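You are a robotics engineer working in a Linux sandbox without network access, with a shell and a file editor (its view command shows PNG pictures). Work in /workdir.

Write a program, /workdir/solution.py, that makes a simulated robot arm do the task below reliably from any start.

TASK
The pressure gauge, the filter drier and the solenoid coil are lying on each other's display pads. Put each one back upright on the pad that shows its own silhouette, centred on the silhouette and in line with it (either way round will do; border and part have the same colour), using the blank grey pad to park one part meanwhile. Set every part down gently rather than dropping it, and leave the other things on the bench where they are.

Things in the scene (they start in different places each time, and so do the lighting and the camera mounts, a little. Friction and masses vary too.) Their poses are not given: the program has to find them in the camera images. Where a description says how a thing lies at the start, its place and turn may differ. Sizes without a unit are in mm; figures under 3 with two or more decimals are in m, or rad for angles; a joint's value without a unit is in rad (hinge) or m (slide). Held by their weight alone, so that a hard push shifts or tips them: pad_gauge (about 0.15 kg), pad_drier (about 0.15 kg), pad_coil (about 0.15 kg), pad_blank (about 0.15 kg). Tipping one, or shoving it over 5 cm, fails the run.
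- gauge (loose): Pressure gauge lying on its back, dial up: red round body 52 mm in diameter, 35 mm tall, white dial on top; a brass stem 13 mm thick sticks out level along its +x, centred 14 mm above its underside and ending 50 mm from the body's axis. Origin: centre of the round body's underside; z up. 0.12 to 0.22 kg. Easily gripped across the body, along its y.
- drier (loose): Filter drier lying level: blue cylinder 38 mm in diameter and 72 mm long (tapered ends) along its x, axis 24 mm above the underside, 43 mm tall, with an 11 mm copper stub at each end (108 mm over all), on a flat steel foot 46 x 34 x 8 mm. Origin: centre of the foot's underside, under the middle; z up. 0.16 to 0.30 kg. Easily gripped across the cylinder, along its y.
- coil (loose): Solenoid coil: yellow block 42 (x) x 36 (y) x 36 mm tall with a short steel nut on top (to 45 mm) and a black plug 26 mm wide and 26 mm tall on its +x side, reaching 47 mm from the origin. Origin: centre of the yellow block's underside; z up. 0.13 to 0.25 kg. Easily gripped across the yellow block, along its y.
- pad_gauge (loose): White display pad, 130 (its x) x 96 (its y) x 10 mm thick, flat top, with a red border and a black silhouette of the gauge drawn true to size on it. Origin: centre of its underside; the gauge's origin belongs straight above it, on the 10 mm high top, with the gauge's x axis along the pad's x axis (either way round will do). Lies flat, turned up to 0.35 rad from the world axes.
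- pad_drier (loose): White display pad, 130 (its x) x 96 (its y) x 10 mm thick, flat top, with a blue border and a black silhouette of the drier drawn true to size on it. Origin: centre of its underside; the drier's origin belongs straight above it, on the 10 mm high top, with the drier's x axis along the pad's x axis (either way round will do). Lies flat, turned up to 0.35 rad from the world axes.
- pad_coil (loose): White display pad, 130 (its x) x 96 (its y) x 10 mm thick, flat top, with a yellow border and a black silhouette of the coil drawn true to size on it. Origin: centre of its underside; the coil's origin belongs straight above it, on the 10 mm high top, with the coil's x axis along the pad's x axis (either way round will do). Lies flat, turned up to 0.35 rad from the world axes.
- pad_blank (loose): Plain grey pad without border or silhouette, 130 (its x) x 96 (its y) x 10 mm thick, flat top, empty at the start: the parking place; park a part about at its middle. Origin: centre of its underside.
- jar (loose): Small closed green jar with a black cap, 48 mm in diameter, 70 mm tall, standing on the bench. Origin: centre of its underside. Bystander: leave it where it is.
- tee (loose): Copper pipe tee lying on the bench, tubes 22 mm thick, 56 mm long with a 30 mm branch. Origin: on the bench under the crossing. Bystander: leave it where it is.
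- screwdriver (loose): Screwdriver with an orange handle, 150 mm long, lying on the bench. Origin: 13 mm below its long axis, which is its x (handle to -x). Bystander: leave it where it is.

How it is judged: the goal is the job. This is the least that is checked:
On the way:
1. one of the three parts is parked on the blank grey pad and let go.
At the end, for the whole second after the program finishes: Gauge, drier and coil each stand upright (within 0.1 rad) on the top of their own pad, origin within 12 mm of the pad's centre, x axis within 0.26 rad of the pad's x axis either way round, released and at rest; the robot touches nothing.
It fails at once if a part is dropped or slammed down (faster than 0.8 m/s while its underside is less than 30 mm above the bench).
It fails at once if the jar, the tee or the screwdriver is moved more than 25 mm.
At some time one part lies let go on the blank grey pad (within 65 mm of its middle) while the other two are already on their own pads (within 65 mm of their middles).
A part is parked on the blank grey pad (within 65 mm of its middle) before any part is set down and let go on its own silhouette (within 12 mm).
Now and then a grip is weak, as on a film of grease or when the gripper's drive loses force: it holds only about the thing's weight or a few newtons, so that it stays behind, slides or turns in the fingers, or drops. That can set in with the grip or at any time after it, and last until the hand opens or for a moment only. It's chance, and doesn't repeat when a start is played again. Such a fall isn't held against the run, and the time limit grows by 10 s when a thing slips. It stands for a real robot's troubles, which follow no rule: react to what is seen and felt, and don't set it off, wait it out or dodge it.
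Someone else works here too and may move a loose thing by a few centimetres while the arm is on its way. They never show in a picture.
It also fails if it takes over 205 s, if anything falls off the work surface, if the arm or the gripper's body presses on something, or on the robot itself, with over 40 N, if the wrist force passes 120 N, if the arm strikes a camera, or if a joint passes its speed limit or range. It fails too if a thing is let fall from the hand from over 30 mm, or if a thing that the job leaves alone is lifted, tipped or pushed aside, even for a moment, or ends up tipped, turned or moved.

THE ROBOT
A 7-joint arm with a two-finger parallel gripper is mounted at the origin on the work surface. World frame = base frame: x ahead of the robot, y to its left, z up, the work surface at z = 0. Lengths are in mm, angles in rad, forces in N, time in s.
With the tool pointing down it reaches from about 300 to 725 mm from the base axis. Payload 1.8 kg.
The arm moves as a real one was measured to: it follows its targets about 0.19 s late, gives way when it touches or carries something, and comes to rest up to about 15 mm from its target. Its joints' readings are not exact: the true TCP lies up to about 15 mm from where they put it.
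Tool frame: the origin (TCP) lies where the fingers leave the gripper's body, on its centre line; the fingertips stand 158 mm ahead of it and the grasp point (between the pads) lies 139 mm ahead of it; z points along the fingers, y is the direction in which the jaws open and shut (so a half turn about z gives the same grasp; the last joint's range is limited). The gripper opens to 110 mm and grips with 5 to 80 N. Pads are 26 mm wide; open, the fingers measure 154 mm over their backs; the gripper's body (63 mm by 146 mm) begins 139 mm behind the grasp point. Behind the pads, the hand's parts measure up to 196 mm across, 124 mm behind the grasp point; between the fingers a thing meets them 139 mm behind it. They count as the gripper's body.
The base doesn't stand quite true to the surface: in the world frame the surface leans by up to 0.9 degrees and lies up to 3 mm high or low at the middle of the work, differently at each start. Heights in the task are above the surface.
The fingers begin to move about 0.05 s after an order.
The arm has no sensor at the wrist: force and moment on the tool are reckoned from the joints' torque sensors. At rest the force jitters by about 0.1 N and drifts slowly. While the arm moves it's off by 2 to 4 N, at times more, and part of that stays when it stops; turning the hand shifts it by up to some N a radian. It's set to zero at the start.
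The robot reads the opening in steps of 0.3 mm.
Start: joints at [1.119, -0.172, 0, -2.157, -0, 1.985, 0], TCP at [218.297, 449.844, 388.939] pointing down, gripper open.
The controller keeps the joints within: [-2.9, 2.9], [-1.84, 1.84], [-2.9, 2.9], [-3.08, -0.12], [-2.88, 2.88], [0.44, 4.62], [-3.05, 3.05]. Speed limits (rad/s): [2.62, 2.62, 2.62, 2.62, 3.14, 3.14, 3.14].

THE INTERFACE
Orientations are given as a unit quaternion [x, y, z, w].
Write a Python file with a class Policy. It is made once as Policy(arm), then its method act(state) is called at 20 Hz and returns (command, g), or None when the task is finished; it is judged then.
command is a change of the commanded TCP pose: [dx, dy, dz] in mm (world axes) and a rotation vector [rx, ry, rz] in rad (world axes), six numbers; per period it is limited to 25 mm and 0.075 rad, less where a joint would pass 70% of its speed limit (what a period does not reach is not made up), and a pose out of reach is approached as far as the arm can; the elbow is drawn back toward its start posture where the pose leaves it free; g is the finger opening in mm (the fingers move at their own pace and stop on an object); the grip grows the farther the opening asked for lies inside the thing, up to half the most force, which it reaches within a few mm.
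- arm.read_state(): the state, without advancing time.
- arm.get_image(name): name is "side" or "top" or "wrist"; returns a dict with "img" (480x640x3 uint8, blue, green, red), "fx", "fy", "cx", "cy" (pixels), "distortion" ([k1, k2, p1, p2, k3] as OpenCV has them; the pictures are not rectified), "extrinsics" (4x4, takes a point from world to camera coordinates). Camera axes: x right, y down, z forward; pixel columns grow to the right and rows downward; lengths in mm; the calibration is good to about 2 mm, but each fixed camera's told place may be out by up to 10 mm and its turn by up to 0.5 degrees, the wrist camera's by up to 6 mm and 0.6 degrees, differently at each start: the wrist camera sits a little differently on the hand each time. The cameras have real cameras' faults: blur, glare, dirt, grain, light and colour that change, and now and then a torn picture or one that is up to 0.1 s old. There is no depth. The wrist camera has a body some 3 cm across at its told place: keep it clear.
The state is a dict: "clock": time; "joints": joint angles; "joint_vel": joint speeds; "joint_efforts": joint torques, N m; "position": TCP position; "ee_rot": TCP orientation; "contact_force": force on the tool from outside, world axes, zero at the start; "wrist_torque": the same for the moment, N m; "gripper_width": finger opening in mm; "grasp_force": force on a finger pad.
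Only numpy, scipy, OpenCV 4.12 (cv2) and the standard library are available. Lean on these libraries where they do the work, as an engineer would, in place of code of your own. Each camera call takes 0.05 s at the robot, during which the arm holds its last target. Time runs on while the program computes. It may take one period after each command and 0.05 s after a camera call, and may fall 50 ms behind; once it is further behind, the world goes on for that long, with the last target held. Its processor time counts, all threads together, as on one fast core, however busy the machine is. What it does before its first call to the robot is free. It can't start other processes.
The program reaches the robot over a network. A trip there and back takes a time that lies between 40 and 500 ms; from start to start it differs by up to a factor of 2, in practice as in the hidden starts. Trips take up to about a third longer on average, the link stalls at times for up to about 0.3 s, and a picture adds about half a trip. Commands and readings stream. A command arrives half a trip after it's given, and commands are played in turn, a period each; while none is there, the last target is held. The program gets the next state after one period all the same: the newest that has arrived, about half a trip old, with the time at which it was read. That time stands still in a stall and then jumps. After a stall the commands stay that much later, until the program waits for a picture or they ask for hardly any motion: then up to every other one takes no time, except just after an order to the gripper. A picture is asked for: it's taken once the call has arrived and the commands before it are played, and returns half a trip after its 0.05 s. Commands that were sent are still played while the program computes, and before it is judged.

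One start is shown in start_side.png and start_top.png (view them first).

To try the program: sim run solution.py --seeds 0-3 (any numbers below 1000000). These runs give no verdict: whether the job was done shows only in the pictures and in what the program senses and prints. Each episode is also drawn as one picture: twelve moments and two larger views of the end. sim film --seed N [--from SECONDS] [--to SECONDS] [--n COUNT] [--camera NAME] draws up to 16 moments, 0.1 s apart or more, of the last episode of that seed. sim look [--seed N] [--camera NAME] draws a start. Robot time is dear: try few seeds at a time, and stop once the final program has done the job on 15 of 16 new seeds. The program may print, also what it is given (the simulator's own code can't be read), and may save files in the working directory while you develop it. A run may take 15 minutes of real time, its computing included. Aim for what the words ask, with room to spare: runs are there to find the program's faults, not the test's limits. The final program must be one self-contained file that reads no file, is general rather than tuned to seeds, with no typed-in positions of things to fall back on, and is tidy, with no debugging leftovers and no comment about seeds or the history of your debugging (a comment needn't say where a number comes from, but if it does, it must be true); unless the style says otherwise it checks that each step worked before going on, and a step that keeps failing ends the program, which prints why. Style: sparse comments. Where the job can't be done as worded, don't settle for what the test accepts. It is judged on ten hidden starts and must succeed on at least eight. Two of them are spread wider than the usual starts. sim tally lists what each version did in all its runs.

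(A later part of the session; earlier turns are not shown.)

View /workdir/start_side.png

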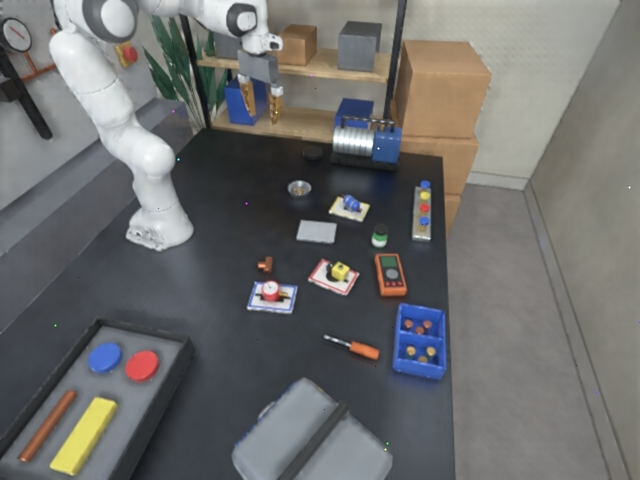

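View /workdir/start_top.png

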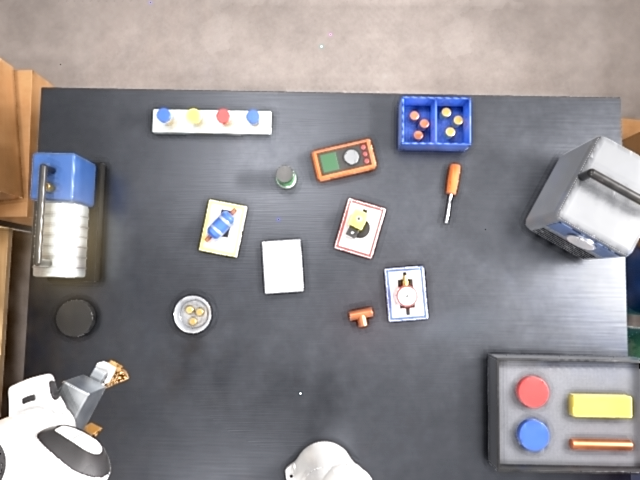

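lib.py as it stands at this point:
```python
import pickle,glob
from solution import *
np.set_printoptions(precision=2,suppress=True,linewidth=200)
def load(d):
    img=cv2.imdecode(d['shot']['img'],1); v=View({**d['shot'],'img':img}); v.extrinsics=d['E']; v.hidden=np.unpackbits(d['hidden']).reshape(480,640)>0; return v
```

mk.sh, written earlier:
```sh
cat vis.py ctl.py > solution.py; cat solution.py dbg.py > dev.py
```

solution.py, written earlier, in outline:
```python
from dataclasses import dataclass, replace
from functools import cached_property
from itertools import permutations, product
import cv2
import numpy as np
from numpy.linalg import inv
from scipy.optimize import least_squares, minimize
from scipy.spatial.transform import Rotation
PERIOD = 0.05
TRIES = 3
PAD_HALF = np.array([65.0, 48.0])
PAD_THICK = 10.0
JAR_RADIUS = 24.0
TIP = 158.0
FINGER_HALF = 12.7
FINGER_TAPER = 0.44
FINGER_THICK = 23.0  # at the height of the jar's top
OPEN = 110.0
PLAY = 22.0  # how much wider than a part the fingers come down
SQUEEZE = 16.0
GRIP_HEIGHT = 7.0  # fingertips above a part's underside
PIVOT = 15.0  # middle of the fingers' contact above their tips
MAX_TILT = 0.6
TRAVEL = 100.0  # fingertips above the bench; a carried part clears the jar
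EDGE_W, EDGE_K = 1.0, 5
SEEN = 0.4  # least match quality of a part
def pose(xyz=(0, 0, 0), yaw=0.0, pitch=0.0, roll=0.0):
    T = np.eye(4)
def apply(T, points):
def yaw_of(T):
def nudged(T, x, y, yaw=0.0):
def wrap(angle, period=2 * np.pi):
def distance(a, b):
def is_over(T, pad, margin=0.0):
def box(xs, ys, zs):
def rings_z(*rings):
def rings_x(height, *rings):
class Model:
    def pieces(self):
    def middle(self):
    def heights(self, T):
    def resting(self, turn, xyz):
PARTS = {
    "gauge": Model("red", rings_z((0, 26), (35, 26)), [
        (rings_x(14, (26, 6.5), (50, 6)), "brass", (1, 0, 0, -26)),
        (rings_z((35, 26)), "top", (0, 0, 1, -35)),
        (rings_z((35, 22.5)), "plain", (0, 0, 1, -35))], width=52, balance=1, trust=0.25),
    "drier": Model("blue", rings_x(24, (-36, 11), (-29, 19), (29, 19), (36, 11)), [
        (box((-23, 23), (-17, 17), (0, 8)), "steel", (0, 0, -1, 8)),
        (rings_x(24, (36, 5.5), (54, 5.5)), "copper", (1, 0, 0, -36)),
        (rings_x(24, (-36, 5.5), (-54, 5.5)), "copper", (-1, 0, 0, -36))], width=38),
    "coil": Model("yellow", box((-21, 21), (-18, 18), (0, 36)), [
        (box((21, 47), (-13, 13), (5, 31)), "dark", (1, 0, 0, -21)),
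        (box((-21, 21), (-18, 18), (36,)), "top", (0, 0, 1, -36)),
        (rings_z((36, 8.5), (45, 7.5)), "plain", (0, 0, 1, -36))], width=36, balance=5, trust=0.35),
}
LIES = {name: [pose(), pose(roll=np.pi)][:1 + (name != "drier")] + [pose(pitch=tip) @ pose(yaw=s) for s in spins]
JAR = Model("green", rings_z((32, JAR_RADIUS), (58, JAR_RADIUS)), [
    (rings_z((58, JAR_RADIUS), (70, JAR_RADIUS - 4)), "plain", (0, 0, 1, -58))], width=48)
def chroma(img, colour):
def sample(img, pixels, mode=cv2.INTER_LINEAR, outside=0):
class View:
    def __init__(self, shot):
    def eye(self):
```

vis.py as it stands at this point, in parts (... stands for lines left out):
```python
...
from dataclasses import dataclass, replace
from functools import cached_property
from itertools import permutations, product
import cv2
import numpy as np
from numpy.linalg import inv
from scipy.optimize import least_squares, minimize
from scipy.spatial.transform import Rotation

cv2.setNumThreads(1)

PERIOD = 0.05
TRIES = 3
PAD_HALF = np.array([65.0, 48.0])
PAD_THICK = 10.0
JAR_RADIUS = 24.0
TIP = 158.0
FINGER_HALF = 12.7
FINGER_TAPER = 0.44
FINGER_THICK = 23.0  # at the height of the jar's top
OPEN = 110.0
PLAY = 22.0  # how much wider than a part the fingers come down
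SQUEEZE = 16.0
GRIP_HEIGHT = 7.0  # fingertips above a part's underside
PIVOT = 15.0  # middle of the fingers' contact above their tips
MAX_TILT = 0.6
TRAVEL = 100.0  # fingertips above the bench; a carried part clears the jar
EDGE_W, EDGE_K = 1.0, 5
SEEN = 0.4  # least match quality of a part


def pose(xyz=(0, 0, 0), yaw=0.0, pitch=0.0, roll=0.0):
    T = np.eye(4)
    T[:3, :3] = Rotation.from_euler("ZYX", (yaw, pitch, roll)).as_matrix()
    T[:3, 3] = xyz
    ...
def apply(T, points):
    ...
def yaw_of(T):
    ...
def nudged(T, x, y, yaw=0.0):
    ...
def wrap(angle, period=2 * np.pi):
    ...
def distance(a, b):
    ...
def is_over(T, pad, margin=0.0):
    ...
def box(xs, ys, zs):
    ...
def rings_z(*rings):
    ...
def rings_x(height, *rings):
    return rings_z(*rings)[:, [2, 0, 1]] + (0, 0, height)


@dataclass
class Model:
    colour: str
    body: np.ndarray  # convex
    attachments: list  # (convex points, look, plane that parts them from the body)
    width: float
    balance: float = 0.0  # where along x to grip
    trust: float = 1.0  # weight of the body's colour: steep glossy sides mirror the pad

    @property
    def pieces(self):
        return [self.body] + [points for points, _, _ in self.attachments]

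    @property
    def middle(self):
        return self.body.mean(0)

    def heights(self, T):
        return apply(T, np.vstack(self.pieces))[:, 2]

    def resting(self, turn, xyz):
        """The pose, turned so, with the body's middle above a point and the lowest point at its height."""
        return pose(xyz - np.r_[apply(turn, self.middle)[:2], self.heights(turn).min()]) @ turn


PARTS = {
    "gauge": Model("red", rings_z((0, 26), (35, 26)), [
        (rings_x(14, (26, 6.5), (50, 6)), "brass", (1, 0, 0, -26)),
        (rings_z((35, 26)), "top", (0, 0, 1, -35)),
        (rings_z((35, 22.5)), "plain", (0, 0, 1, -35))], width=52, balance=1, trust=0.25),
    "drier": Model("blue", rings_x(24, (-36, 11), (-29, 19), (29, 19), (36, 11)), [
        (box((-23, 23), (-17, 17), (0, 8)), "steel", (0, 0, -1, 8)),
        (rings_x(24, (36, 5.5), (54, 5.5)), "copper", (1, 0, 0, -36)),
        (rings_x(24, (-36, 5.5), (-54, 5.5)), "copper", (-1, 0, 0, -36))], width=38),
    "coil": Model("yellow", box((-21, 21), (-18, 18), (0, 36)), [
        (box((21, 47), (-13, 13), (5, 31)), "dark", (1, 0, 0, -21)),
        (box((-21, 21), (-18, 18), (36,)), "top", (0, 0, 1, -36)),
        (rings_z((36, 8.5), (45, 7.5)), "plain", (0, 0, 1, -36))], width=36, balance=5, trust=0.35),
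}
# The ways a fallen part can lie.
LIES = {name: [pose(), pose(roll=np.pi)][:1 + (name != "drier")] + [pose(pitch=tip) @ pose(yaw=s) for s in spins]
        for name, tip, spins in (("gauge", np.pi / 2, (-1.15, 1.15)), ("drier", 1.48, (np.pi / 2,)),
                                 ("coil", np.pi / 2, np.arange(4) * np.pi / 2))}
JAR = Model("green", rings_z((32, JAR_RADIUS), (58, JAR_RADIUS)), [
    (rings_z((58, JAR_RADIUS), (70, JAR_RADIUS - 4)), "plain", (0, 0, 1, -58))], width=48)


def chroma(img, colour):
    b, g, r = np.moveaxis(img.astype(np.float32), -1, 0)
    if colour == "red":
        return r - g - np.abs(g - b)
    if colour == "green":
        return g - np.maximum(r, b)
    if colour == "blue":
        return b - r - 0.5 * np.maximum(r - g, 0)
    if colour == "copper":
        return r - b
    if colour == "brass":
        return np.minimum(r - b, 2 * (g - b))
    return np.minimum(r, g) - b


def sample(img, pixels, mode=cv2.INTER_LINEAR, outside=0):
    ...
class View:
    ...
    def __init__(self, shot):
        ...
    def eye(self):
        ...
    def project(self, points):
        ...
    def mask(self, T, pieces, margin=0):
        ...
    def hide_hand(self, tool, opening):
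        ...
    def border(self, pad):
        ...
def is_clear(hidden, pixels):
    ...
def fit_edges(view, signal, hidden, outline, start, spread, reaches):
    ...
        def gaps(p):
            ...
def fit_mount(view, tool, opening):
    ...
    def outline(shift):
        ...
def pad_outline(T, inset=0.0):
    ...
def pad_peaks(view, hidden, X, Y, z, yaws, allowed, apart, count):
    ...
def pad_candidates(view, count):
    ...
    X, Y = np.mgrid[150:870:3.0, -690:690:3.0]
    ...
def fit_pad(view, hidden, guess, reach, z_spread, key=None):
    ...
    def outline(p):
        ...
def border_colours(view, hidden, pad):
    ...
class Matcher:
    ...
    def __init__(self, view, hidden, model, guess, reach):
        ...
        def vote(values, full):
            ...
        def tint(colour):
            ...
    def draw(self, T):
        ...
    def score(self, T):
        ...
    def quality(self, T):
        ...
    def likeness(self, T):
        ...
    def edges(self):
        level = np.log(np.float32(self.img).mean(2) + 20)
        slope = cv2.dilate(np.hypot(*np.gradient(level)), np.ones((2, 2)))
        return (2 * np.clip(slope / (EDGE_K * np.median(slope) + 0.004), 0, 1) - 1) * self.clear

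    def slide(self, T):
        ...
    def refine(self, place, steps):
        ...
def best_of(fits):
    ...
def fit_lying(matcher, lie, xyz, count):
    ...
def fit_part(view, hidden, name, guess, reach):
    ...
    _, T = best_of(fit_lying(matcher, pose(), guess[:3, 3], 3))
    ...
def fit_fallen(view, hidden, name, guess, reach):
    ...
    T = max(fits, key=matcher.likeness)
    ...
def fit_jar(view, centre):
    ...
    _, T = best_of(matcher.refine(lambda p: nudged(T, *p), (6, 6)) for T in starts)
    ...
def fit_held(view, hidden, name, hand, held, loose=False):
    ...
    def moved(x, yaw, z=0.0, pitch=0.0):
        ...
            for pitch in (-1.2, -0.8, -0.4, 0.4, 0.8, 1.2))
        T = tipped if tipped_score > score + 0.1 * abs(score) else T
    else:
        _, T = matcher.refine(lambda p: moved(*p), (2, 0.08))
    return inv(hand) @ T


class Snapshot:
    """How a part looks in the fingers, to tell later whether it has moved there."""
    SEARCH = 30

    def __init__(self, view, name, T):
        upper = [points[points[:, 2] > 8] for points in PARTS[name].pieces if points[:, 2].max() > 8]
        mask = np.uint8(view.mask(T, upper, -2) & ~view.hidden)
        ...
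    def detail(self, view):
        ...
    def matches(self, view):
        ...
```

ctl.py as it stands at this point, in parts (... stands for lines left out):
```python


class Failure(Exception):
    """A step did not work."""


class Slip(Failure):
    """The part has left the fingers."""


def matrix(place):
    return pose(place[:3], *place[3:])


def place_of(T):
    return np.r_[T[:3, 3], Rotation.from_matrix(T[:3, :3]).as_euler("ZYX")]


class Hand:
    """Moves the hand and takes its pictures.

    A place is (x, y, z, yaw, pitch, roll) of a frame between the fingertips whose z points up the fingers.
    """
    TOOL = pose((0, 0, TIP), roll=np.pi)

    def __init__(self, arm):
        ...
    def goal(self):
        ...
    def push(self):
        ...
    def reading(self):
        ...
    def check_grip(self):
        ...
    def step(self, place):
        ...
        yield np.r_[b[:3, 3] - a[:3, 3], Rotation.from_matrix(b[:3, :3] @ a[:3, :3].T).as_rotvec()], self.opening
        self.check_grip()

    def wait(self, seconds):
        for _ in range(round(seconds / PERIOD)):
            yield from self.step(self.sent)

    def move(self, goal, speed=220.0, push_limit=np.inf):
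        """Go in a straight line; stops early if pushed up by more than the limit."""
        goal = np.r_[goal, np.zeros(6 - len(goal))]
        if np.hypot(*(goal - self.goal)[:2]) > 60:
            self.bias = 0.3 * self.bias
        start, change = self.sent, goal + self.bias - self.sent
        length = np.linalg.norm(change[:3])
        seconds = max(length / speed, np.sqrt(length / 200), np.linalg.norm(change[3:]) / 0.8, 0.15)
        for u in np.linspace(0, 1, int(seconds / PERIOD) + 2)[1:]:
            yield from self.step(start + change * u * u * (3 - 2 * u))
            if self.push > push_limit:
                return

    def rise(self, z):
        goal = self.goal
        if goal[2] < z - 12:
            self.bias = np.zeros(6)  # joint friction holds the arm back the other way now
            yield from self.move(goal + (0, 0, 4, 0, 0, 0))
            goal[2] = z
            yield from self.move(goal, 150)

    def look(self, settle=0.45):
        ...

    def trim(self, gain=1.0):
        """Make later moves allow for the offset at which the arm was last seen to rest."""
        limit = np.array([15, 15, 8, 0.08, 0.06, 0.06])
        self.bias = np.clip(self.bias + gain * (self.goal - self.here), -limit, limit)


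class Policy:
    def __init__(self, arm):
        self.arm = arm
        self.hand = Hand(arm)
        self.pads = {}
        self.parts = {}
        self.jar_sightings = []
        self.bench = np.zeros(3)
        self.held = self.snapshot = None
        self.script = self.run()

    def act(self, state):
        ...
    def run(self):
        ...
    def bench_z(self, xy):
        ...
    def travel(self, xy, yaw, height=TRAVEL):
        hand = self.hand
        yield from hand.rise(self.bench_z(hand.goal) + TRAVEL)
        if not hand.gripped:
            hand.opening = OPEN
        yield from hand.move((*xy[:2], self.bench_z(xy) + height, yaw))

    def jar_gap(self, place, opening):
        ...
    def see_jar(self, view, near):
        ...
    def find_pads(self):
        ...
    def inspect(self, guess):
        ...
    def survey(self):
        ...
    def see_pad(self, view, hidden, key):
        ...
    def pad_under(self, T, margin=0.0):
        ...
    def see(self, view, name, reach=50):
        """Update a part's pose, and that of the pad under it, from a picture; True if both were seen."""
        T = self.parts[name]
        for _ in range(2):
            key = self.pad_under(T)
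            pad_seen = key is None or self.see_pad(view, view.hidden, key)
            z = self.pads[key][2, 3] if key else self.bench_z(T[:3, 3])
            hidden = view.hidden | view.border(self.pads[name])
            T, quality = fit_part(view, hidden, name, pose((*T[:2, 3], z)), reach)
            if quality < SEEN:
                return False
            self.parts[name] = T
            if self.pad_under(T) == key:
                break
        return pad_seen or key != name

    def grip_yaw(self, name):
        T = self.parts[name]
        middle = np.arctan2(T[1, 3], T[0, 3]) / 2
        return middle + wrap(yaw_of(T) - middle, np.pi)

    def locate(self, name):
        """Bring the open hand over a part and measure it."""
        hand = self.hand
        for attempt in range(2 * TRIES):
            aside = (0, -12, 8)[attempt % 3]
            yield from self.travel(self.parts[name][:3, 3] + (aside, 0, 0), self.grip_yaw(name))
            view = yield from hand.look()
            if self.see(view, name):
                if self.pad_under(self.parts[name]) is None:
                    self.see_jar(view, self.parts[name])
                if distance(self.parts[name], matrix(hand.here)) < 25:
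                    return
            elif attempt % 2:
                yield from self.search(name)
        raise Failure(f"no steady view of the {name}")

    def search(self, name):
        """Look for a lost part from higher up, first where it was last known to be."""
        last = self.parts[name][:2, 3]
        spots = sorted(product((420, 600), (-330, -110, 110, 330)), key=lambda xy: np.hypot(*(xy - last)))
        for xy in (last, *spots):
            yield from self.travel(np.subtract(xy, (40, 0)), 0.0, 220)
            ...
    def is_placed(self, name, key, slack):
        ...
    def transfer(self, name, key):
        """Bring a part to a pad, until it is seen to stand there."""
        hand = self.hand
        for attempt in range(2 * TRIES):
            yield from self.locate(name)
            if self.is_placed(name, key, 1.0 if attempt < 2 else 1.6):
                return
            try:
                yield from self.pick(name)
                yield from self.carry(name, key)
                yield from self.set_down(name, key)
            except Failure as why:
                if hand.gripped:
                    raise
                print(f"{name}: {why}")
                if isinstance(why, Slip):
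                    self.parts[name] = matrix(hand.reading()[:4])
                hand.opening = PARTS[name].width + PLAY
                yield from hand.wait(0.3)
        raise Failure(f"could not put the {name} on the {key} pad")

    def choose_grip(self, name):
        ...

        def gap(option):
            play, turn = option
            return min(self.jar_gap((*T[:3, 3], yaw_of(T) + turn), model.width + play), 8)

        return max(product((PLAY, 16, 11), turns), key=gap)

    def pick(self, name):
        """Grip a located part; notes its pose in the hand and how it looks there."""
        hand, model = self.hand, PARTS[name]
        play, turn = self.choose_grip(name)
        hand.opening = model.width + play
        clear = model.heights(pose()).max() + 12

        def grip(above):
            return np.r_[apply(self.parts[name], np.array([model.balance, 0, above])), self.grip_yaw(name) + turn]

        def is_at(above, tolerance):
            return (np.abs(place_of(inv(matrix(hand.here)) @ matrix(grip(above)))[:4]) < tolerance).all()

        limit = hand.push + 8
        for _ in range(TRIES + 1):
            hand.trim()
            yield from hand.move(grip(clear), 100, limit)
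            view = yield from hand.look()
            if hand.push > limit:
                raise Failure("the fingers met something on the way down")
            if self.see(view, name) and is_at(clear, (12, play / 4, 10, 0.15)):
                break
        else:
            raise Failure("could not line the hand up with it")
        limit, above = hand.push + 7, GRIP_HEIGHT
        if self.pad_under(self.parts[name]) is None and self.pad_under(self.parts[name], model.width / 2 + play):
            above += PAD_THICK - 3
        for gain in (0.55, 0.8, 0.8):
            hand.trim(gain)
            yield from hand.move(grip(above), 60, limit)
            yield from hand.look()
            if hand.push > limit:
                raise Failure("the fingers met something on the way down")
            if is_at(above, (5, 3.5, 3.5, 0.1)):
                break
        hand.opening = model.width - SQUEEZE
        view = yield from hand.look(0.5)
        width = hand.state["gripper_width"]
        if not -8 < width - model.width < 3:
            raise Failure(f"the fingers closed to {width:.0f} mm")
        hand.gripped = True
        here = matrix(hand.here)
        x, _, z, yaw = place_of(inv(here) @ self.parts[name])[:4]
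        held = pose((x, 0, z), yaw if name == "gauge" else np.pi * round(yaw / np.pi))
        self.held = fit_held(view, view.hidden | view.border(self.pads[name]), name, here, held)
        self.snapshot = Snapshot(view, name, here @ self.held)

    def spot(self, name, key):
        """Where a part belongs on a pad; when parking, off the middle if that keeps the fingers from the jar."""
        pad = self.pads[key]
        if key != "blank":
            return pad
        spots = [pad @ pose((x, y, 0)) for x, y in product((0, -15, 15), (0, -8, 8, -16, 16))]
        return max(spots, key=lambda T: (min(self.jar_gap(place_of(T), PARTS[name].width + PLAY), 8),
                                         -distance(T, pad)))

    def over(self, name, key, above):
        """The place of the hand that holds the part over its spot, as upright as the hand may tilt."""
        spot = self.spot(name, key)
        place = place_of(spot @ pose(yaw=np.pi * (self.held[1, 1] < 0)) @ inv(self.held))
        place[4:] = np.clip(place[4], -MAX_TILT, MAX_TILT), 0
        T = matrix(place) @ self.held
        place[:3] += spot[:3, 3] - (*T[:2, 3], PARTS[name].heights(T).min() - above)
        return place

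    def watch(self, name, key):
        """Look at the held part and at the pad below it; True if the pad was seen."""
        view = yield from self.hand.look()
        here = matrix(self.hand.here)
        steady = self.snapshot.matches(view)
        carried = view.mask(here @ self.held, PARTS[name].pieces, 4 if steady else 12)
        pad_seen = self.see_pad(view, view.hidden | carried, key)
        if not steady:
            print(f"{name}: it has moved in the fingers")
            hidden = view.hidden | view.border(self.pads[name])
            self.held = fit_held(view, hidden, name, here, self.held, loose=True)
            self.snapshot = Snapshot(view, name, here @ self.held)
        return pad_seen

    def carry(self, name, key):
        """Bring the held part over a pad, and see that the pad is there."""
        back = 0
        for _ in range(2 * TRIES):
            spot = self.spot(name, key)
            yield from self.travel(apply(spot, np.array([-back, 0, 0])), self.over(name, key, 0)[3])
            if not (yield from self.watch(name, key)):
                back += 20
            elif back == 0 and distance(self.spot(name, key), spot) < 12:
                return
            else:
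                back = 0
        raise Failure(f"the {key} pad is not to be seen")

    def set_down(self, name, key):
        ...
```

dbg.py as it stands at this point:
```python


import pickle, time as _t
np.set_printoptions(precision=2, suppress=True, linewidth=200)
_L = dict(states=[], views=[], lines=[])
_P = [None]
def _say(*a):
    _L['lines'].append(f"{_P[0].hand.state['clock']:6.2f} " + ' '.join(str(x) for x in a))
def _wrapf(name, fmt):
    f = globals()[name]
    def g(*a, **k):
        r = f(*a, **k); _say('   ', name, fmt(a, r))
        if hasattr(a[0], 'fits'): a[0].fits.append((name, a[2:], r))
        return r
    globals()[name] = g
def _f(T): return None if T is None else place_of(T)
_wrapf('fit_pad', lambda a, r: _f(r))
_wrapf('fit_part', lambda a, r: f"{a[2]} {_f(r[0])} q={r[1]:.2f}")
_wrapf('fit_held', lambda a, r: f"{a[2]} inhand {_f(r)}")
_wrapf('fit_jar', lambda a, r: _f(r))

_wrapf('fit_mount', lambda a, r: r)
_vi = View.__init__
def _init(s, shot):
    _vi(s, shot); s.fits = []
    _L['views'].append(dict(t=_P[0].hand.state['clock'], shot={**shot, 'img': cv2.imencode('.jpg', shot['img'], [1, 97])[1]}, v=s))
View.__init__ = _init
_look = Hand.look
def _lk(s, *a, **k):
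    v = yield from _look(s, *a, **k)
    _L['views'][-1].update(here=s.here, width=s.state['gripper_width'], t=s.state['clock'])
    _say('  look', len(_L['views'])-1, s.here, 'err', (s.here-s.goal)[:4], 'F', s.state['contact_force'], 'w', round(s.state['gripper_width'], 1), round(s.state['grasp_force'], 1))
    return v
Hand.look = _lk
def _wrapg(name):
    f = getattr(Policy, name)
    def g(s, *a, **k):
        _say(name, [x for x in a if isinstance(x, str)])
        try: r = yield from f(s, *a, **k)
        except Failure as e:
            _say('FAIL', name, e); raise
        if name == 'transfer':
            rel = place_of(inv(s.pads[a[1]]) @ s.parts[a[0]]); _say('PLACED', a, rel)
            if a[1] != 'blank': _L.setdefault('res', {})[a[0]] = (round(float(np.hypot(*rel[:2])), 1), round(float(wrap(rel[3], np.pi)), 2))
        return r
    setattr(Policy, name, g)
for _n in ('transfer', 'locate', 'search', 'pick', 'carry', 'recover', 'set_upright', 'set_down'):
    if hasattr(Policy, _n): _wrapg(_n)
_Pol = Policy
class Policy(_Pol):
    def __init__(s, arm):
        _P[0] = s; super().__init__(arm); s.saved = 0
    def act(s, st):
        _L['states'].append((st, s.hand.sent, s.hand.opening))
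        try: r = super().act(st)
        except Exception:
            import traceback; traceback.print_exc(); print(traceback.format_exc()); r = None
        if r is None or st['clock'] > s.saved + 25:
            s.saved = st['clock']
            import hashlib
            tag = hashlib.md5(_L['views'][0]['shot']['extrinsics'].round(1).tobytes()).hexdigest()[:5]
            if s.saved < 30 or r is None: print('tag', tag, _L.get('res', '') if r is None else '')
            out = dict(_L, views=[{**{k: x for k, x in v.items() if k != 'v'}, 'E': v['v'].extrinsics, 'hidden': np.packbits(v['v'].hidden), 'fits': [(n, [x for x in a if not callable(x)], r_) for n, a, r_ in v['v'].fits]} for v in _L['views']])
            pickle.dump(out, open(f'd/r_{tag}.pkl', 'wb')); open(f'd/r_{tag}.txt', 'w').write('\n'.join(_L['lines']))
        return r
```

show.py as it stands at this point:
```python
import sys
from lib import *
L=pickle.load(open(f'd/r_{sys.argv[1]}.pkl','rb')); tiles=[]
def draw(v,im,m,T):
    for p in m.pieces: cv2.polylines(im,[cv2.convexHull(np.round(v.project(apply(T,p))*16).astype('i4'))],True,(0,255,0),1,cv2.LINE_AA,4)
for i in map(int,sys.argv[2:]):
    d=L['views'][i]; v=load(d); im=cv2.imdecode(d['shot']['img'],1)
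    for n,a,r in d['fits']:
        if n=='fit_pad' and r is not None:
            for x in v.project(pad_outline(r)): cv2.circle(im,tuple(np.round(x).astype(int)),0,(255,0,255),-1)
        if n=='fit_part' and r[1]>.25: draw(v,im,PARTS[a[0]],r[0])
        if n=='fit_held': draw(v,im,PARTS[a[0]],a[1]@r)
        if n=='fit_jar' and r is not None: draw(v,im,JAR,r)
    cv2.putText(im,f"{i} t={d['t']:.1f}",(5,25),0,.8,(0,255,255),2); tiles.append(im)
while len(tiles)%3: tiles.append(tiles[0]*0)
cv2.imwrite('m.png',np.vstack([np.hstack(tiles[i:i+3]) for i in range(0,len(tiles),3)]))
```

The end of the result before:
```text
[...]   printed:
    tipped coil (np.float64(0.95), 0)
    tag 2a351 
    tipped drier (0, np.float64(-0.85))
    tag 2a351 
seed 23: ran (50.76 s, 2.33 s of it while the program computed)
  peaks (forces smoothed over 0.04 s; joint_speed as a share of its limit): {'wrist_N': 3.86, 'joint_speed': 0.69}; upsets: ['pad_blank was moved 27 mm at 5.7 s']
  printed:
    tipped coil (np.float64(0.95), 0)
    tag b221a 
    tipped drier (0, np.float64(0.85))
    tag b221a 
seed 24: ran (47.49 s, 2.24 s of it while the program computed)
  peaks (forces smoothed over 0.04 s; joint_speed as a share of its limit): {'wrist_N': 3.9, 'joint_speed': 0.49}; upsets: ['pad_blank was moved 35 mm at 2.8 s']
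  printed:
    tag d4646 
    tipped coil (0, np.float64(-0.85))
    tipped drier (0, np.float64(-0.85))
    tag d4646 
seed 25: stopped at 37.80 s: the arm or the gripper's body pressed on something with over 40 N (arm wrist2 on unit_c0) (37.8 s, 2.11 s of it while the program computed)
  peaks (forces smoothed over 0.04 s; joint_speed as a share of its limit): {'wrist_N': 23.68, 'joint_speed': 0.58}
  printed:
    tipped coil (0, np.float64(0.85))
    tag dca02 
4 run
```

```bash
cd /workdir; cp d/r_{2a351,b221a,d4646,dca02}.pkl keep/; cat > t_f.py <<'E'
from lib import *
import solution,time
cases=[]
for t in ('2a351','b221a','d4646','dca02'):
    L=pickle.load(open(f'keep/r_{t}.pkl','rb'))
    cases+=[(d,*d['probe']) for d in L['views'] if 'probe' in d]
for t,ids in (('bf832',(9,10,15)),('7f361',(22,33)),('d613e',(24,))):
    L=pickle.load(open(f'keep/r_{t}.pkl','rb'))
    for i in ids:
        d=L['views'][i]; n,a,r=[x for x in d['fits'] if x[0]=='fit_part'][-1]; g=pose(r[0][:3,3]) if t!='d613e' else pose((480,-110,6)); cases.append((d,a[0],g))
tiles=[]
for d,name,g in cases:
    v=load(d); t=time.time(); T,q=fit_fallen(v,v.hidden,name,g,50); t=time.time()-t
    im=cv2.imdecode(d['shot']['img'],1); im=np.uint8(255*(im/255.)**.7); im=cv2.resize(im,None,fx=2,fy=2)
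    raw=im.copy()
    for p in PARTS[name].pieces: cv2.polylines(im,[cv2.convexHull(np.round(v.project(apply(T,p))*32).astype('i4'))],True,(0,255,0),1,cv2.LINE_AA,4)
    c=(v.project(apply(T,PARTS[name].middle))*2).astype(int)
    cut=lambda im: cv2.copyMakeBorder(im,300,300,300,300,0)[c[1]+180:c[1]+420,c[0]+180:c[0]+420].copy()
    im=cut(im); cv2.putText(im,f'{q:.2f} up{T[2,2]:.1f} x{T[2,0]:.1f} {t:.1f}s',(2,14),0,.5,(0,255,255),1); tiles.append(np.hstack([cut(raw),im]))
while len(tiles)%4: tiles.append(tiles[0]*0)
cv2.imwrite('m.png',np.vstack([np.hstack(tiles[i:i+4]) for i in range(0,len(tiles),4)]))
E
python3 t_f.py
```

View /workdir/m.png

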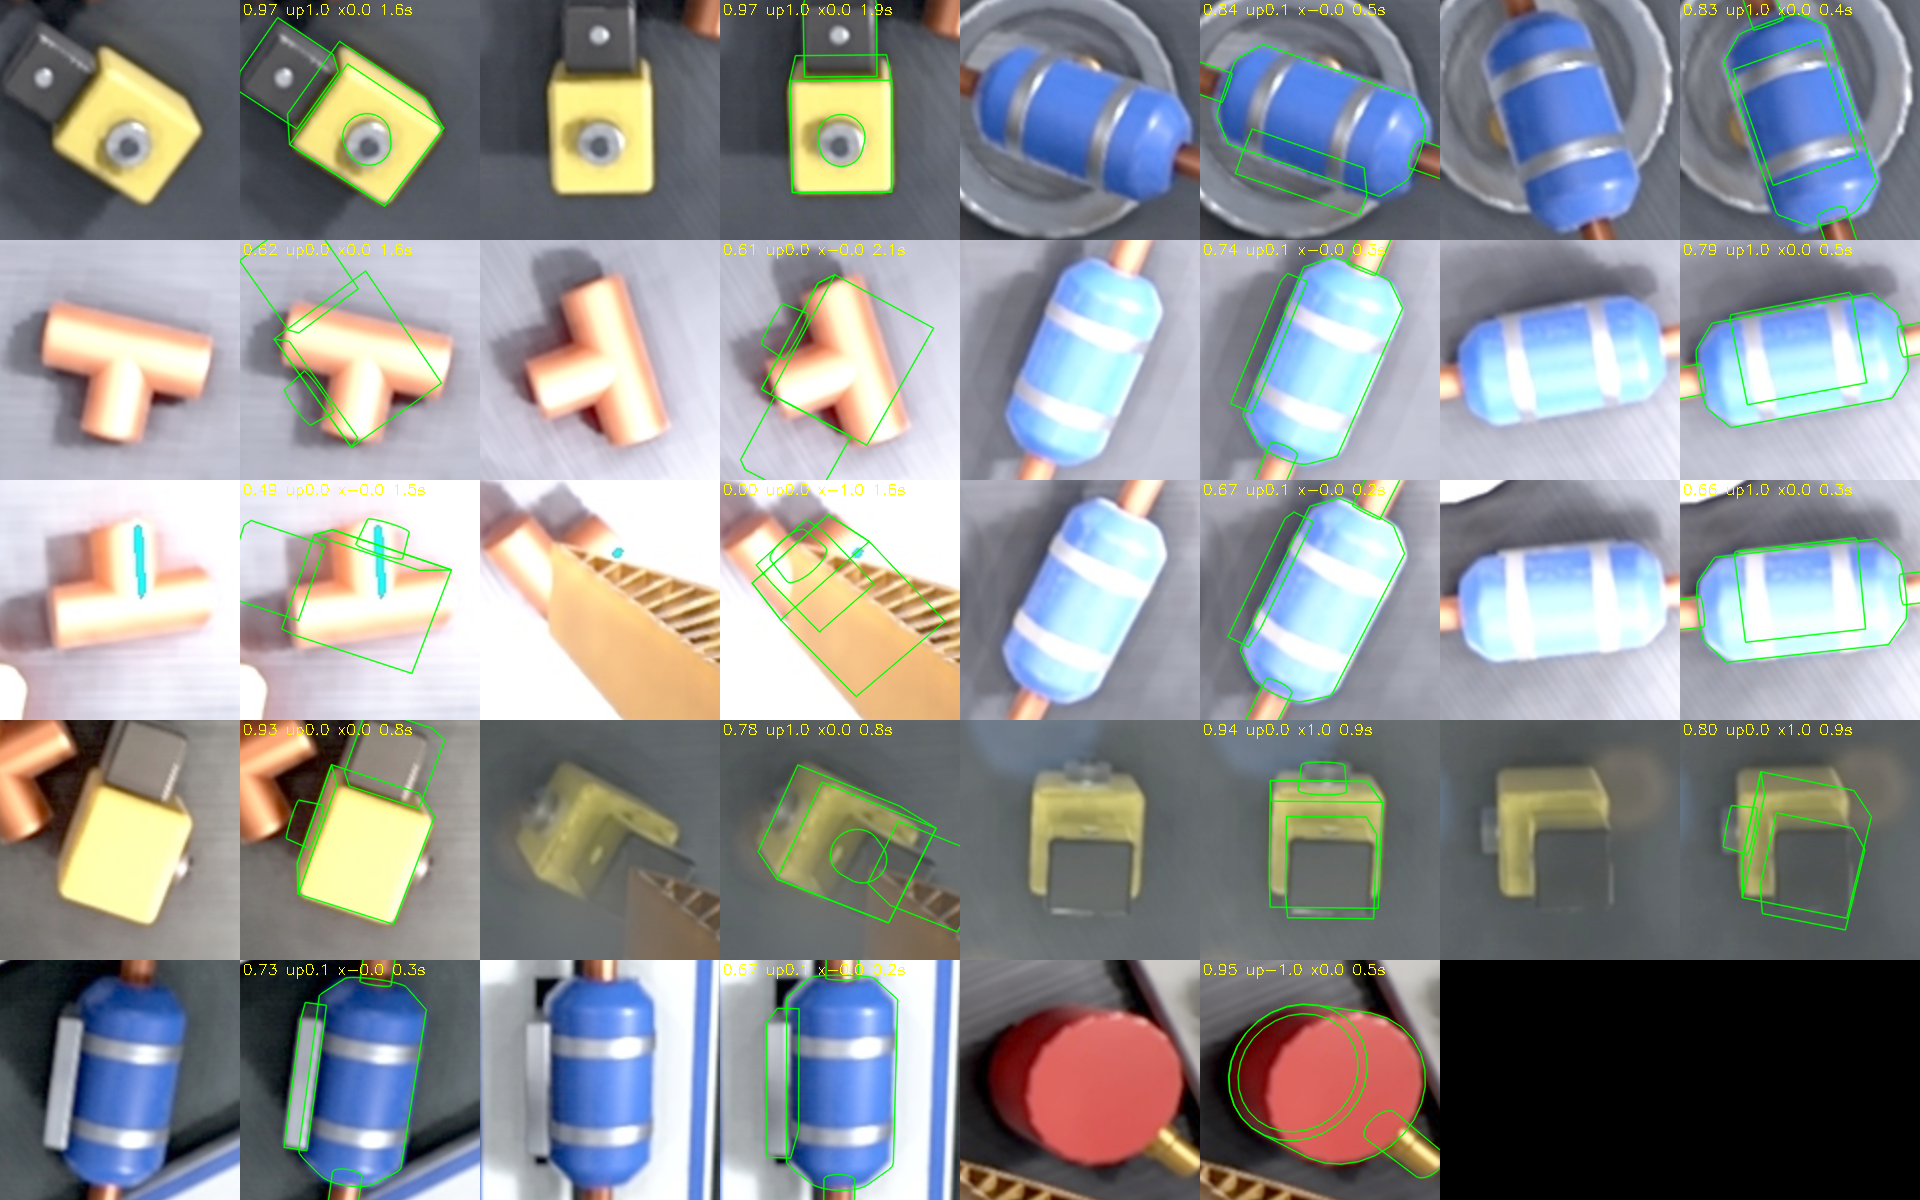

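```bash
cd /workdir; python3 - <<'E'
s=open('vis.py').read()
s=s.replace("return r - g - np.abs(g - b)","return r - g - 2 * np.abs(g - b)").replace("    return np.minimum(r, g) - b\n","    return np.minimum(r, g) - b - np.maximum(r - g, 0)\n")
a=s.index("# The ways a fallen"); b=s.index("JAR = Model")
s=s[:a]+'''# How a fallen part may lie. The drier looks much the same on its side: that is felt in the grip instead.
LIES = {
    "gauge": [pose(), pose(roll=np.pi)] + [pose(pitch=np.pi / 2) @ pose(yaw=spin) for spin in (-1.15, 1.15)],
    "drier": [pose()],
    "coil": [pose(), pose(roll=np.pi)] + [pose(pitch=np.pi / 2) @ pose(yaw=k * np.pi / 2) for k in range(4)],
}
'''+s[b:]
s=s.replace("EDGE_W, EDGE_K = 1.0, 5\n","").replace("EDGE_W * ","").replace("(EDGE_K * np.median(slope) + 0.004)","(6 * np.median(slope) + 0.012)")
s=s.replace("(-13, 13), (5, 31))","(-13, 13), (4, 30))")
s=s.replace("MAX_TILT = 0.6","MAX_TILT = 0.58").replace("TRAVEL = 100.0  # fingertips above the bench; a carried part clears the jar","TRAVEL = 100.0  # fingertips above the bench\nREACH = 745.0\nFIRM = 25.0  # N on a finger")
s=s.replace("JAR_RADIUS = 24.0\n","JAR_RADIUS, JAR_TOP = 24.0, 70.0\nPART_TOP, CLUTTER_TOP = 55.0, 40.0\n").replace("(70, JAR_RADIUS - 4)","(JAR_TOP, JAR_RADIUS - 4)")
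open('vis.py','w').write(s)

s=open('ctl.py').read()
s=s.replace('''def matrix(place):''','''class Tipped(Failure):
    """The part is not upright."""


def matrix(place):''',1)
s=s.replace("        self.held = self.snapshot = None\n","        self.fallen = False\n        self.held = self.snapshot = None\n")
s=s.replace('''        yield from hand.rise(self.bench_z(hand.goal) + TRAVEL)
        if not hand.gripped:
            hand.opening = OPEN
        yield from hand.move((*xy[:2], self.bench_z(xy) + height, yaw))''','''        yield from hand.rise(self.bench_z(hand.goal) + min(height, TRAVEL))
        if not hand.gripped:
            hand.opening = OPEN
        yield from hand.move((*xy[:2], self.bench_z(xy) + height, yaw), 170 if hand.gripped else 220)''')
s=s.replace("def move(self, goal, speed=220.0,","def move(self, goal, speed,").replace("yield from self.move(goal + (0, 0, 4, 0, 0, 0))","yield from self.move(goal + (0, 0, 4, 0, 0, 0), 150)")
s=s.replace("T, quality = fit_part(view, hidden, name, pose((*T[:2, 3], z)), reach)","T, quality = (fit_fallen if self.fallen else fit_part)(view, hidden, name, pose((*T[:2, 3], z)), reach)")
s=s.replace('''        T = self.parts[name]
        middle = np.arctan2(T[1, 3], T[0, 3]) / 2
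        return middle + wrap(yaw_of(T) - middle, np.pi)
''','''        T = self.parts[name]
        return easy_yaw(T[:3, 3], yaw_of(T)) if is_upright(T) else 0.0
''')
s=s.replace('''class Hand:''','''def is_upright(T):
    return T[2, 2] > 0.9


def easy_yaw(xy, yaw):
    """This yaw of the hand or its opposite, whichever keeps the last joint well within its range."""
    middle = np.arctan2(xy[1], xy[0]) / 2
    return middle + wrap(yaw - middle, np.pi)


class Hand:''',1)
s=s.replace('''        for attempt in range(2 * TRIES):
            yield from self.locate(name)
            if self.is_placed(name, key, 1.0 if attempt < 2 else 1.6):
                return
            try:
                yield from self.pick(name)
                yield from self.carry(name, key)
                yield from self.set_down(name, key)
            except Failure as why:
                if hand.gripped:
                    raise
                print(f"{name}: {why}")
                if isinstance(why, Slip):
                    self.parts[name] = matrix(hand.reading()[:4])
                hand.opening = PARTS[name].width + PLAY
                yield from hand.wait(0.3)
''','''        for attempt in range(2 * TRIES):
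            yield from self.locate(name)
            if not self.fallen and self.is_placed(name, key, 1.0 if attempt < 2 else 1.6):
                return
            try:
                if (yield from self.pick(name)):
                    yield from self.carry(name, key)
                    yield from self.set_down(name, key)
                else:
                    print(f"{name}: it is not upright")
                    yield from self.stand_up(name)
            except Setback as why:
                print(f"{name}: {why}")
                if isinstance(why, Slip):
                    self.parts[name] = matrix(hand.reading()[:4])
                    self.fallen = True
                hand.opening = max(hand.opening, PARTS[name].width + PLAY)
                yield from hand.wait(0.3)
''')
a=s.index("class Failure"); b=s.index("def matrix")
s=s[:a]+'''class Failure(Exception):
    """The job cannot go on."""


class Setback(Failure):
    """A step did not work and may be tried again; the hand holds nothing."""


class Slip(Setback):
    """The part has left the fingers."""


'''+s[b:]
# pick
a=s.index("    def pick("); b=s.index("    def spot(")
s=s[:a]+'''    def pick(self, name):
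        """Grip a located part and note how it sits in the hand; False if it turns out not to be upright."""
        hand, model = self.hand, PARTS[name]
        if not is_upright(self.parts[name]):
            return False
        play, turn = self.choose_grip(name)
        hand.opening = model.width + play
        clear = model.heights(pose()).max() + 12

        def grip(above):
            return np.r_[apply(self.parts[name], np.array([model.balance, 0, above])), self.grip_yaw(name) + turn]

        for _ in range(TRIES + 1):
            view = yield from hand.approach(grip(clear), 100, 1.0)
            seen = self.see(view, name)
            if not is_upright(self.parts[name]):
                return False
            if seen and hand.is_at(grip(clear), (12, play / 4, 10, 0.15)):
                break
        else:
            raise Setback("could not line the hand up with it")
        above = GRIP_HEIGHT
        if not self.pad_under(self.parts[name]) and self.pad_under(self.parts[name], model.width / 2 + play):
            above = PAD_THICK + 4
        for gain in (0.55, 0.8, 0.8):
            yield from hand.approach(grip(above), 60, gain)
            if hand.is_at(grip(above), (5, 3.5, 3.5, 0.1)):
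                break
        view, width = yield from hand.close(model.width)
        here, hidden = matrix(hand.here), view.hidden | view.border(self.pads[name])
        x, _, z, yaw = place_of(inv(here) @ self.parts[name])[:4]
        if name == "drier" and width > model.width + 0.7:
            self.parts[name] = fit_rolled_drier(view, hidden, here @ pose((x, 0, z)))
            yield from hand.release(model.width + play)
            return False
        held = pose((x, 0, z), yaw if name == "gauge" else np.pi * round(yaw / np.pi))
        self.held = fit_held(view, hidden, name, here, held)
        self.snapshot = Snapshot(view, name, here @ self.held)
        self.fallen = False
        return True

    def stand_up(self, name):
        """Right a part on its side: grip it with the hand leaning towards its top, then lean the other way."""
        hand, model, T = self.hand, PARTS[name], self.parts[name]
        if name == "gauge" or T[2, 2] < -0.5:
            raise Failure(f"the {name} has fallen in a way that the hand cannot put right")
        if name == "drier":  # by the stub nearer the base
            centre = min(apply(T, np.array([(-52, 0, 24), (52, 0, 24)])), key=np.linalg.norm)
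            width, turn = 11, np.pi / 2
        elif abs(T[2, 1]) > 0.5:  # across block and plug
            centre, width, turn = apply(T, np.array([13, 0, 18])), 68, 0
        else:
            centre, width, turn = apply(T, model.middle), model.width, 0
        heading = np.arctan2(T[1, 2], T[0, 2])
        yaw = easy_yaw(centre, heading + turn)

        def leaning(lean, back=-8):
            place = place_of(pose(centre, heading, lean) @ pose((0, 0, back), yaw - heading))
            place[3] = yaw + wrap(place[3] - yaw)
            return place

        if max(np.hypot(*(matrix(leaning(s * MAX_TILT, 30)) @ hand.TOOL)[:2, 3]) for s in (-1, 1)) > REACH:
            raise Failure(f"the {name} lies on its side too far out to be righted")
        start = leaning(MAX_TILT, 55)
        yield from self.travel(start, yaw)
        hand.opening = width + PLAY - 4
        yield from hand.move(start + (0, 0, 20, 0, 0, 0), 100)
        yield from hand.look()
        for back in (55, 35, -6, -8):
            yield from hand.approach(leaning(MAX_TILT, back), 60, 0.7)
        yield from hand.close(width)
        held = inv(matrix(hand.here)) @ T
        end = leaning(-MAX_TILT)
        end[2] += model.heights(T).min() - model.heights(matrix(end) @ held).min()
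        yield from hand.rise(hand.goal[2] + 30)
        yield from hand.move(end + (0, 0, 22, 0, 0, 0), 60)
        yield from hand.look()
        yield from hand.lower(end, hand.push + 4)
        self.parts[name] = pose(apply(matrix(hand.here) @ held, model.middle), heading)
        yield from hand.release(width + PLAY + 8)
        yield from hand.move(place_of(matrix(hand.goal) @ pose((0, 0, 65))), 60)
        yield from hand.rise(self.bench_z(centre) + TRAVEL + 10)

'''+s[b:]
a=s.index("    def carry(")
s=s[:a]+'''    def carry_height(self, name, xy):
        """As low as what stands by the way allows, so that a part that slips does not fall far."""
        way = np.linspace(self.hand.goal[:2], xy[:2], 60)

        def passes(things, gap):
            return any(np.linalg.norm(way - T[:2, 3], axis=1).min() < gap for T in things)

        if not self.jar_sightings or passes(self.jar_sightings, 120):
            top = JAR_TOP
        elif passes((T for other, T in self.parts.items() if other != name), 145):
            top = PART_TOP
        else:
            top = CLUTTER_TOP
        return top + 22 - PARTS[name].heights(self.held).min()

    def carry(self, name, key):
        """Bring the held part over a pad, and see that the pad is there."""
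        back = 0
        for _ in range(2 * TRIES):
            spot = self.spot(name, key)
            xy = apply(spot, np.array([-back, 0, 0]))
            yield from self.travel(xy, self.over(name, key, 0)[3], self.carry_height(name, xy) + back)
            if not (yield from self.watch(name, key)):
                back += 20
            elif back == 0 and distance(self.spot(name, key), spot) < 12:
                return
            else:
                back = 0
        raise Failure(f"the {key} pad is not to be seen")

    def set_down(self, name, key):
        """Line the held part up just above its spot, lower it until the pad is felt, and let go."""
        hand = self.hand
        limit = hand.push + 6.5
        for above, gain, tolerance in ((22, 1.0, 0), (8, 0.7, 2), (6, 0.8, 2.5), (5, 0.8, 3)):
            if abs(self.over(name, key, 0)[4]) > 0.2:
                yield from hand.move(self.over(name, key, 30), 80)
                yield from hand.look()
                limit = np.inf
                break
            hand.trim(gain)
            yield from hand.move(self.over(name, key, above), 80, limit)
            yield from self.watch(name, key)
            miss = np.hypot(*(self.over(name, key, 0) - hand.here)[:2])
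            if hand.push > limit or miss < tolerance + 5 * (key == "blank"):
                break
        yield from hand.lower(self.over(name, key, 0), min(limit, hand.push + 3))
        self.parts[name] = matrix(hand.here) @ self.held
        yield from hand.release(PARTS[name].width + 16)
'''
s=s.replace('''            self.snapshot = Snapshot(view, name, here @ self.held)
        return pad_seen''','''            self.snapshot = Snapshot(view, name, here @ self.held)
            self.fallen = self.held[2, 2] < 0.8
        return pad_seen''')
s=s.replace('''

class Policy:''','''
    def is_at(self, place, tolerance):
        return (np.abs(place_of(inv(matrix(self.here)) @ matrix(place))[:4]) < tolerance).all()

    def approach(self, place, speed, gain):
        """Move the open hand where it should touch nothing; returns a picture from there."""
        limit = self.push + 7
        self.trim(gain)
        yield from self.move(place, speed, limit)
        view = yield from self.look()
        if self.push > limit:
            raise Setback("the fingers met something on the way down")
        return view

    def close(self, width):
        """Grip a thing of a given width, anew if the grip feels weak; returns a picture and the opening."""
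        wide = self.opening
        for attempt in range(2):
            if attempt:
                yield from self.release(wide)
            self.opening = max(width - SQUEEZE, 0)
            view = yield from self.look(0.5)
            if self.state["grasp_force"] > FIRM:
                break
        found = self.state["gripper_width"]
        if not -7 < found - width < 6:
            self.opening = wide
            raise Setback(f"the fingers closed to {found:.0f} mm")
        self.gripped = True
        return view, found

    def lower(self, place, limit):
        """Go down through the place where the held thing should touch, until pushed up by more than the limit."""
        self.trim(0.7)
        depths = iter(range(6, 37, 5))
        while self.push <= limit:
            depth = next(depths, None)
            if depth is None:
                raise Failure("felt nothing under the part")
            yield from self.move(place - (0, 0, depth, 0, 0, 0), 20, limit + 4)
            yield from self.look(0.3)

    def release(self, opening):
        self.gripped = False
        self.opening = opening
        yield from self.wait(0.35)


class Policy:''')
open('ctl.py','w').write(s)
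s=open('vis.py').read()
s=s.replace('''class Snapshot:''','''def fit_rolled_drier(view, hidden, below):
    """The pose of the drier lying on either side between closed fingers, above a pose on the surface."""
    model = PARTS["drier"]
    matcher = Matcher(view, hidden, model, below, 30)
    sides = [below @ model.resting(pose(roll=side * 1.48), np.array([0, -2.5 * side, 0])) for side in (-1, 1)]
    return max(sides, key=matcher.score)


class Snapshot:''')
open('vis.py','w').write(s)
s=open('dbg.py').read().replace("'set_upright'","'stand_up'").replace("_wrapf('fit_mount'","_wrapf('fit_fallen', lambda a, r: f\"{a[2]} {_f(r[0])} q={r[1]:.2f}\")\n_wrapf('fit_rolled_drier', lambda a, r: _f(r))\n_wrapf('fit_mount'"); open('dbg.py','w').write(s)
s=open('show.py').read().replace("n=='fit_part' and","n in('fit_part','fit_fallen') and").replace("        if n=='fit_held'","        if n=='fit_rolled_drier': draw(v,im,PARTS['drier'],r)\n        if n=='fit_held'"); open('show.py','w').write(s)
E
cat > drop2.py <<'E'


# test only: lays a part on its side on the blank pad, then lets the program deal with it
def _run(s):
    yield from s.survey(); hand = s.hand; rng = np.random.default_rng()
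    name, mode = MODE
    yield from s.locate(name); yield from s.pick(name); yield from s.carry(name, 'blank'); yield from s.set_down(name, 'blank'); yield from s.locate(name)
    T = s.parts[name]; m = PARTS[name]; yaw0 = yaw_of(T)
    if name == 'drier': c, w, turn, heading = min(apply(T, np.array([(-52, 0, 24), (52, 0, 24)])), key=np.linalg.norm), 11, np.pi / 2, yaw0 + rng.choice([-1, 1]) * np.pi / 2
    elif mode == 'side': c, w, turn, heading = apply(T, np.array([13, 0, 18])), 68, 0, yaw0 + rng.choice([-1, 1]) * np.pi / 2
    else: c, w, turn, heading = apply(T, m.middle), 36, 0, yaw0
    yaw = easy_yaw(c, heading + turn)
    lean = lambda l, b=-8: place_of(pose(c, heading, l) @ pose((0, 0, b), yaw - heading))
    yield from s.travel(lean(.6, 55), yaw); hand.opening = w + 18
    yield from hand.move(lean(.6, 75), 100); yield from hand.look()
    for b in (55, 35, -6, -8): yield from hand.approach(lean(.6, b), 60, .7)
    yield from hand.close(w); held = inv(matrix(hand.here)) @ T; end = lean(-.6); end[2] += T[2, 3] - m.heights(matrix(end) @ held).min()
    yield from hand.rise(hand.goal[2] + 30); yield from hand.move(end + (0, 0, 22, 0, 0, 0), 60); yield from hand.look()
    yield from hand.lower(end, hand.push + 4); yield from hand.release(w + 30)
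    yield from hand.move(place_of(matrix(hand.goal) @ pose((0, 0, 65))), 60); yield from hand.rise(120)
    print('tipped', name, mode, hand.state['clock']); _say('TIPPED'); s.fallen = True
    try: yield from s.transfer(name, 'blank'); print('recovered')
    except Failure as e: print('stopped', e)
_Pol.run = _run
E
sh mk.sh; for m in "drier side 22" "coil side 26" "coil end 28"; do set -- $m; (cat devtip.py; echo "MODE=('$1','$2')") > devtip_$1$2.py; sim run devtip_$1$2.py --seeds $3 > o_$1$2.txt & done; wait; cat o_*.txt
```

```text
seed 28: ran (42.93 s, 1.82 s of it while the program computed)
  peaks (forces smoothed over 0.04 s; joint_speed as a share of its limit): {'wrist_N': 31.08, 'joint_speed': 0.58}
  printed:
    Traceback (most recent call last):
      File "/workdir/devtip_coilend.py", line 1088, in act
        try: r = super().act(st)
                 ~~~~~~~~~~~^^^^
      File "/workdir/devtip_coilend.py", line 683, in act
        return next(self.script, None)
      File "/workdir/devtip_coilend.py", line 1115, in _run
        yield from hand.close(w); held = inv(matrix(hand.here)) @ T; end = lean(-.6); end[2] += T[2, 3] - m.heights(matrix(end) @ held).min()
        ^^^^^^^^^^^^^^^^^^^^^^^^
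      File "/workdir/devtip_coilend.py", line 648, in close
        raise Setback(f"the fingers closed to {found:.0f} mm")
    program.Setback: the fingers closed to 20 mm
    tag 941d9 
    Traceback (most recent call last):
      File "/workdir/devtip_coilend.py", line 1088, in act
        try: r = super().act(st)
                 ~~~~~~~~~~~^^^^
      File "/workdir/devtip_coilend.py", line 683, in act
        return next(self.script, None)
      File "/workdir/devtip_coilend.py", line 1115, in _run
        yield from hand.close(w); held = inv(matrix(hand.here)) @ T; end = lean(-.6); end[2] += T[2, 3] - m.heights(matrix(end) @ held).min()
        ^^^^^^^^^^^^^^^^^^^^^^^^
      File "/workdir/devtip_coilend.py", line 648, in close
        raise Setback(f"the fingers closed to {found:.0f} mm")
    program.Setback: the fingers closed to 20 mm
    
    tag 941d9 
seed 28 drawn, picture: /workdir/pics/film_35_28.png
1 run
seed 26: ran (65.63 s, 4.37 s of it while the program computed)
  peaks (forces smoothed over 0.04 s; joint_speed as a share of its limit): {'wrist_N': 41.65, 'joint_speed': 0.65}
  printed:
    tag 63470 
    tipped coil side 51.2167
    stopped no steady view of the coil
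    tag 63470 
seed 26 drawn, picture: /workdir/pics/film_33_26.png
1 run
seed 22: ran (39.31 s, 2.21 s of it while the program computed)
  peaks (forces smoothed over 0.04 s; joint_speed as a share of its limit): {'wrist_N': 3.52, 'joint_speed': 0.37}
  printed:
    Traceback (most recent call last):
      File "/workdir/devtip_drierside.py", line 1088, in act
        try: r = super().act(st)
                 ~~~~~~~~~~~^^^^
      File "/workdir/devtip_drierside.py", line 683, in act
        return next(self.script, None)
      File "/workdir/devtip_drierside.py", line 1115, in _run
        yield from hand.close(w); held = inv(matrix(hand.here)) @ T; end = lean(-.6); end[2] += T[2, 3] - m.heights(matrix(end) @ held).min()
        ^^^^^^^^^^^^^^^^^^^^^^^^
      File "/workdir/devtip_drierside.py", line 648, in close
        raise Setback(f"the fingers closed to {found:.0f} mm")
    program.Setback: the fingers closed to 3 mm
    tag 2a351 
    Traceback (most recent call last):
      File "/workdir/devtip_drierside.py", line 1088, in act
        try: r = super().act(st)
                 ~~~~~~~~~~~^^^^
      File "/workdir/devtip_drierside.py", line 683, in act
        return next(self.script, None)
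      File "/workdir/devtip_drierside.py", line 1115, in _run
        yield from hand.close(w); held = inv(matrix(hand.here)) @ T; end = lean(-.6); end[2] += T[2, 3] - m.heights(matrix(end) @ held).min()
        ^^^^^^^^^^^^^^^^^^^^^^^^
      File "/workdir/devtip_drierside.py", line 648, in close
        raise Setback(f"the fingers closed to {found:.0f} mm")
    program.Setback: the fingers closed to 3 mm
    
    tag 2a351 
seed 22 drawn, picture: /workdir/pics/film_34_22.png
1 run
```

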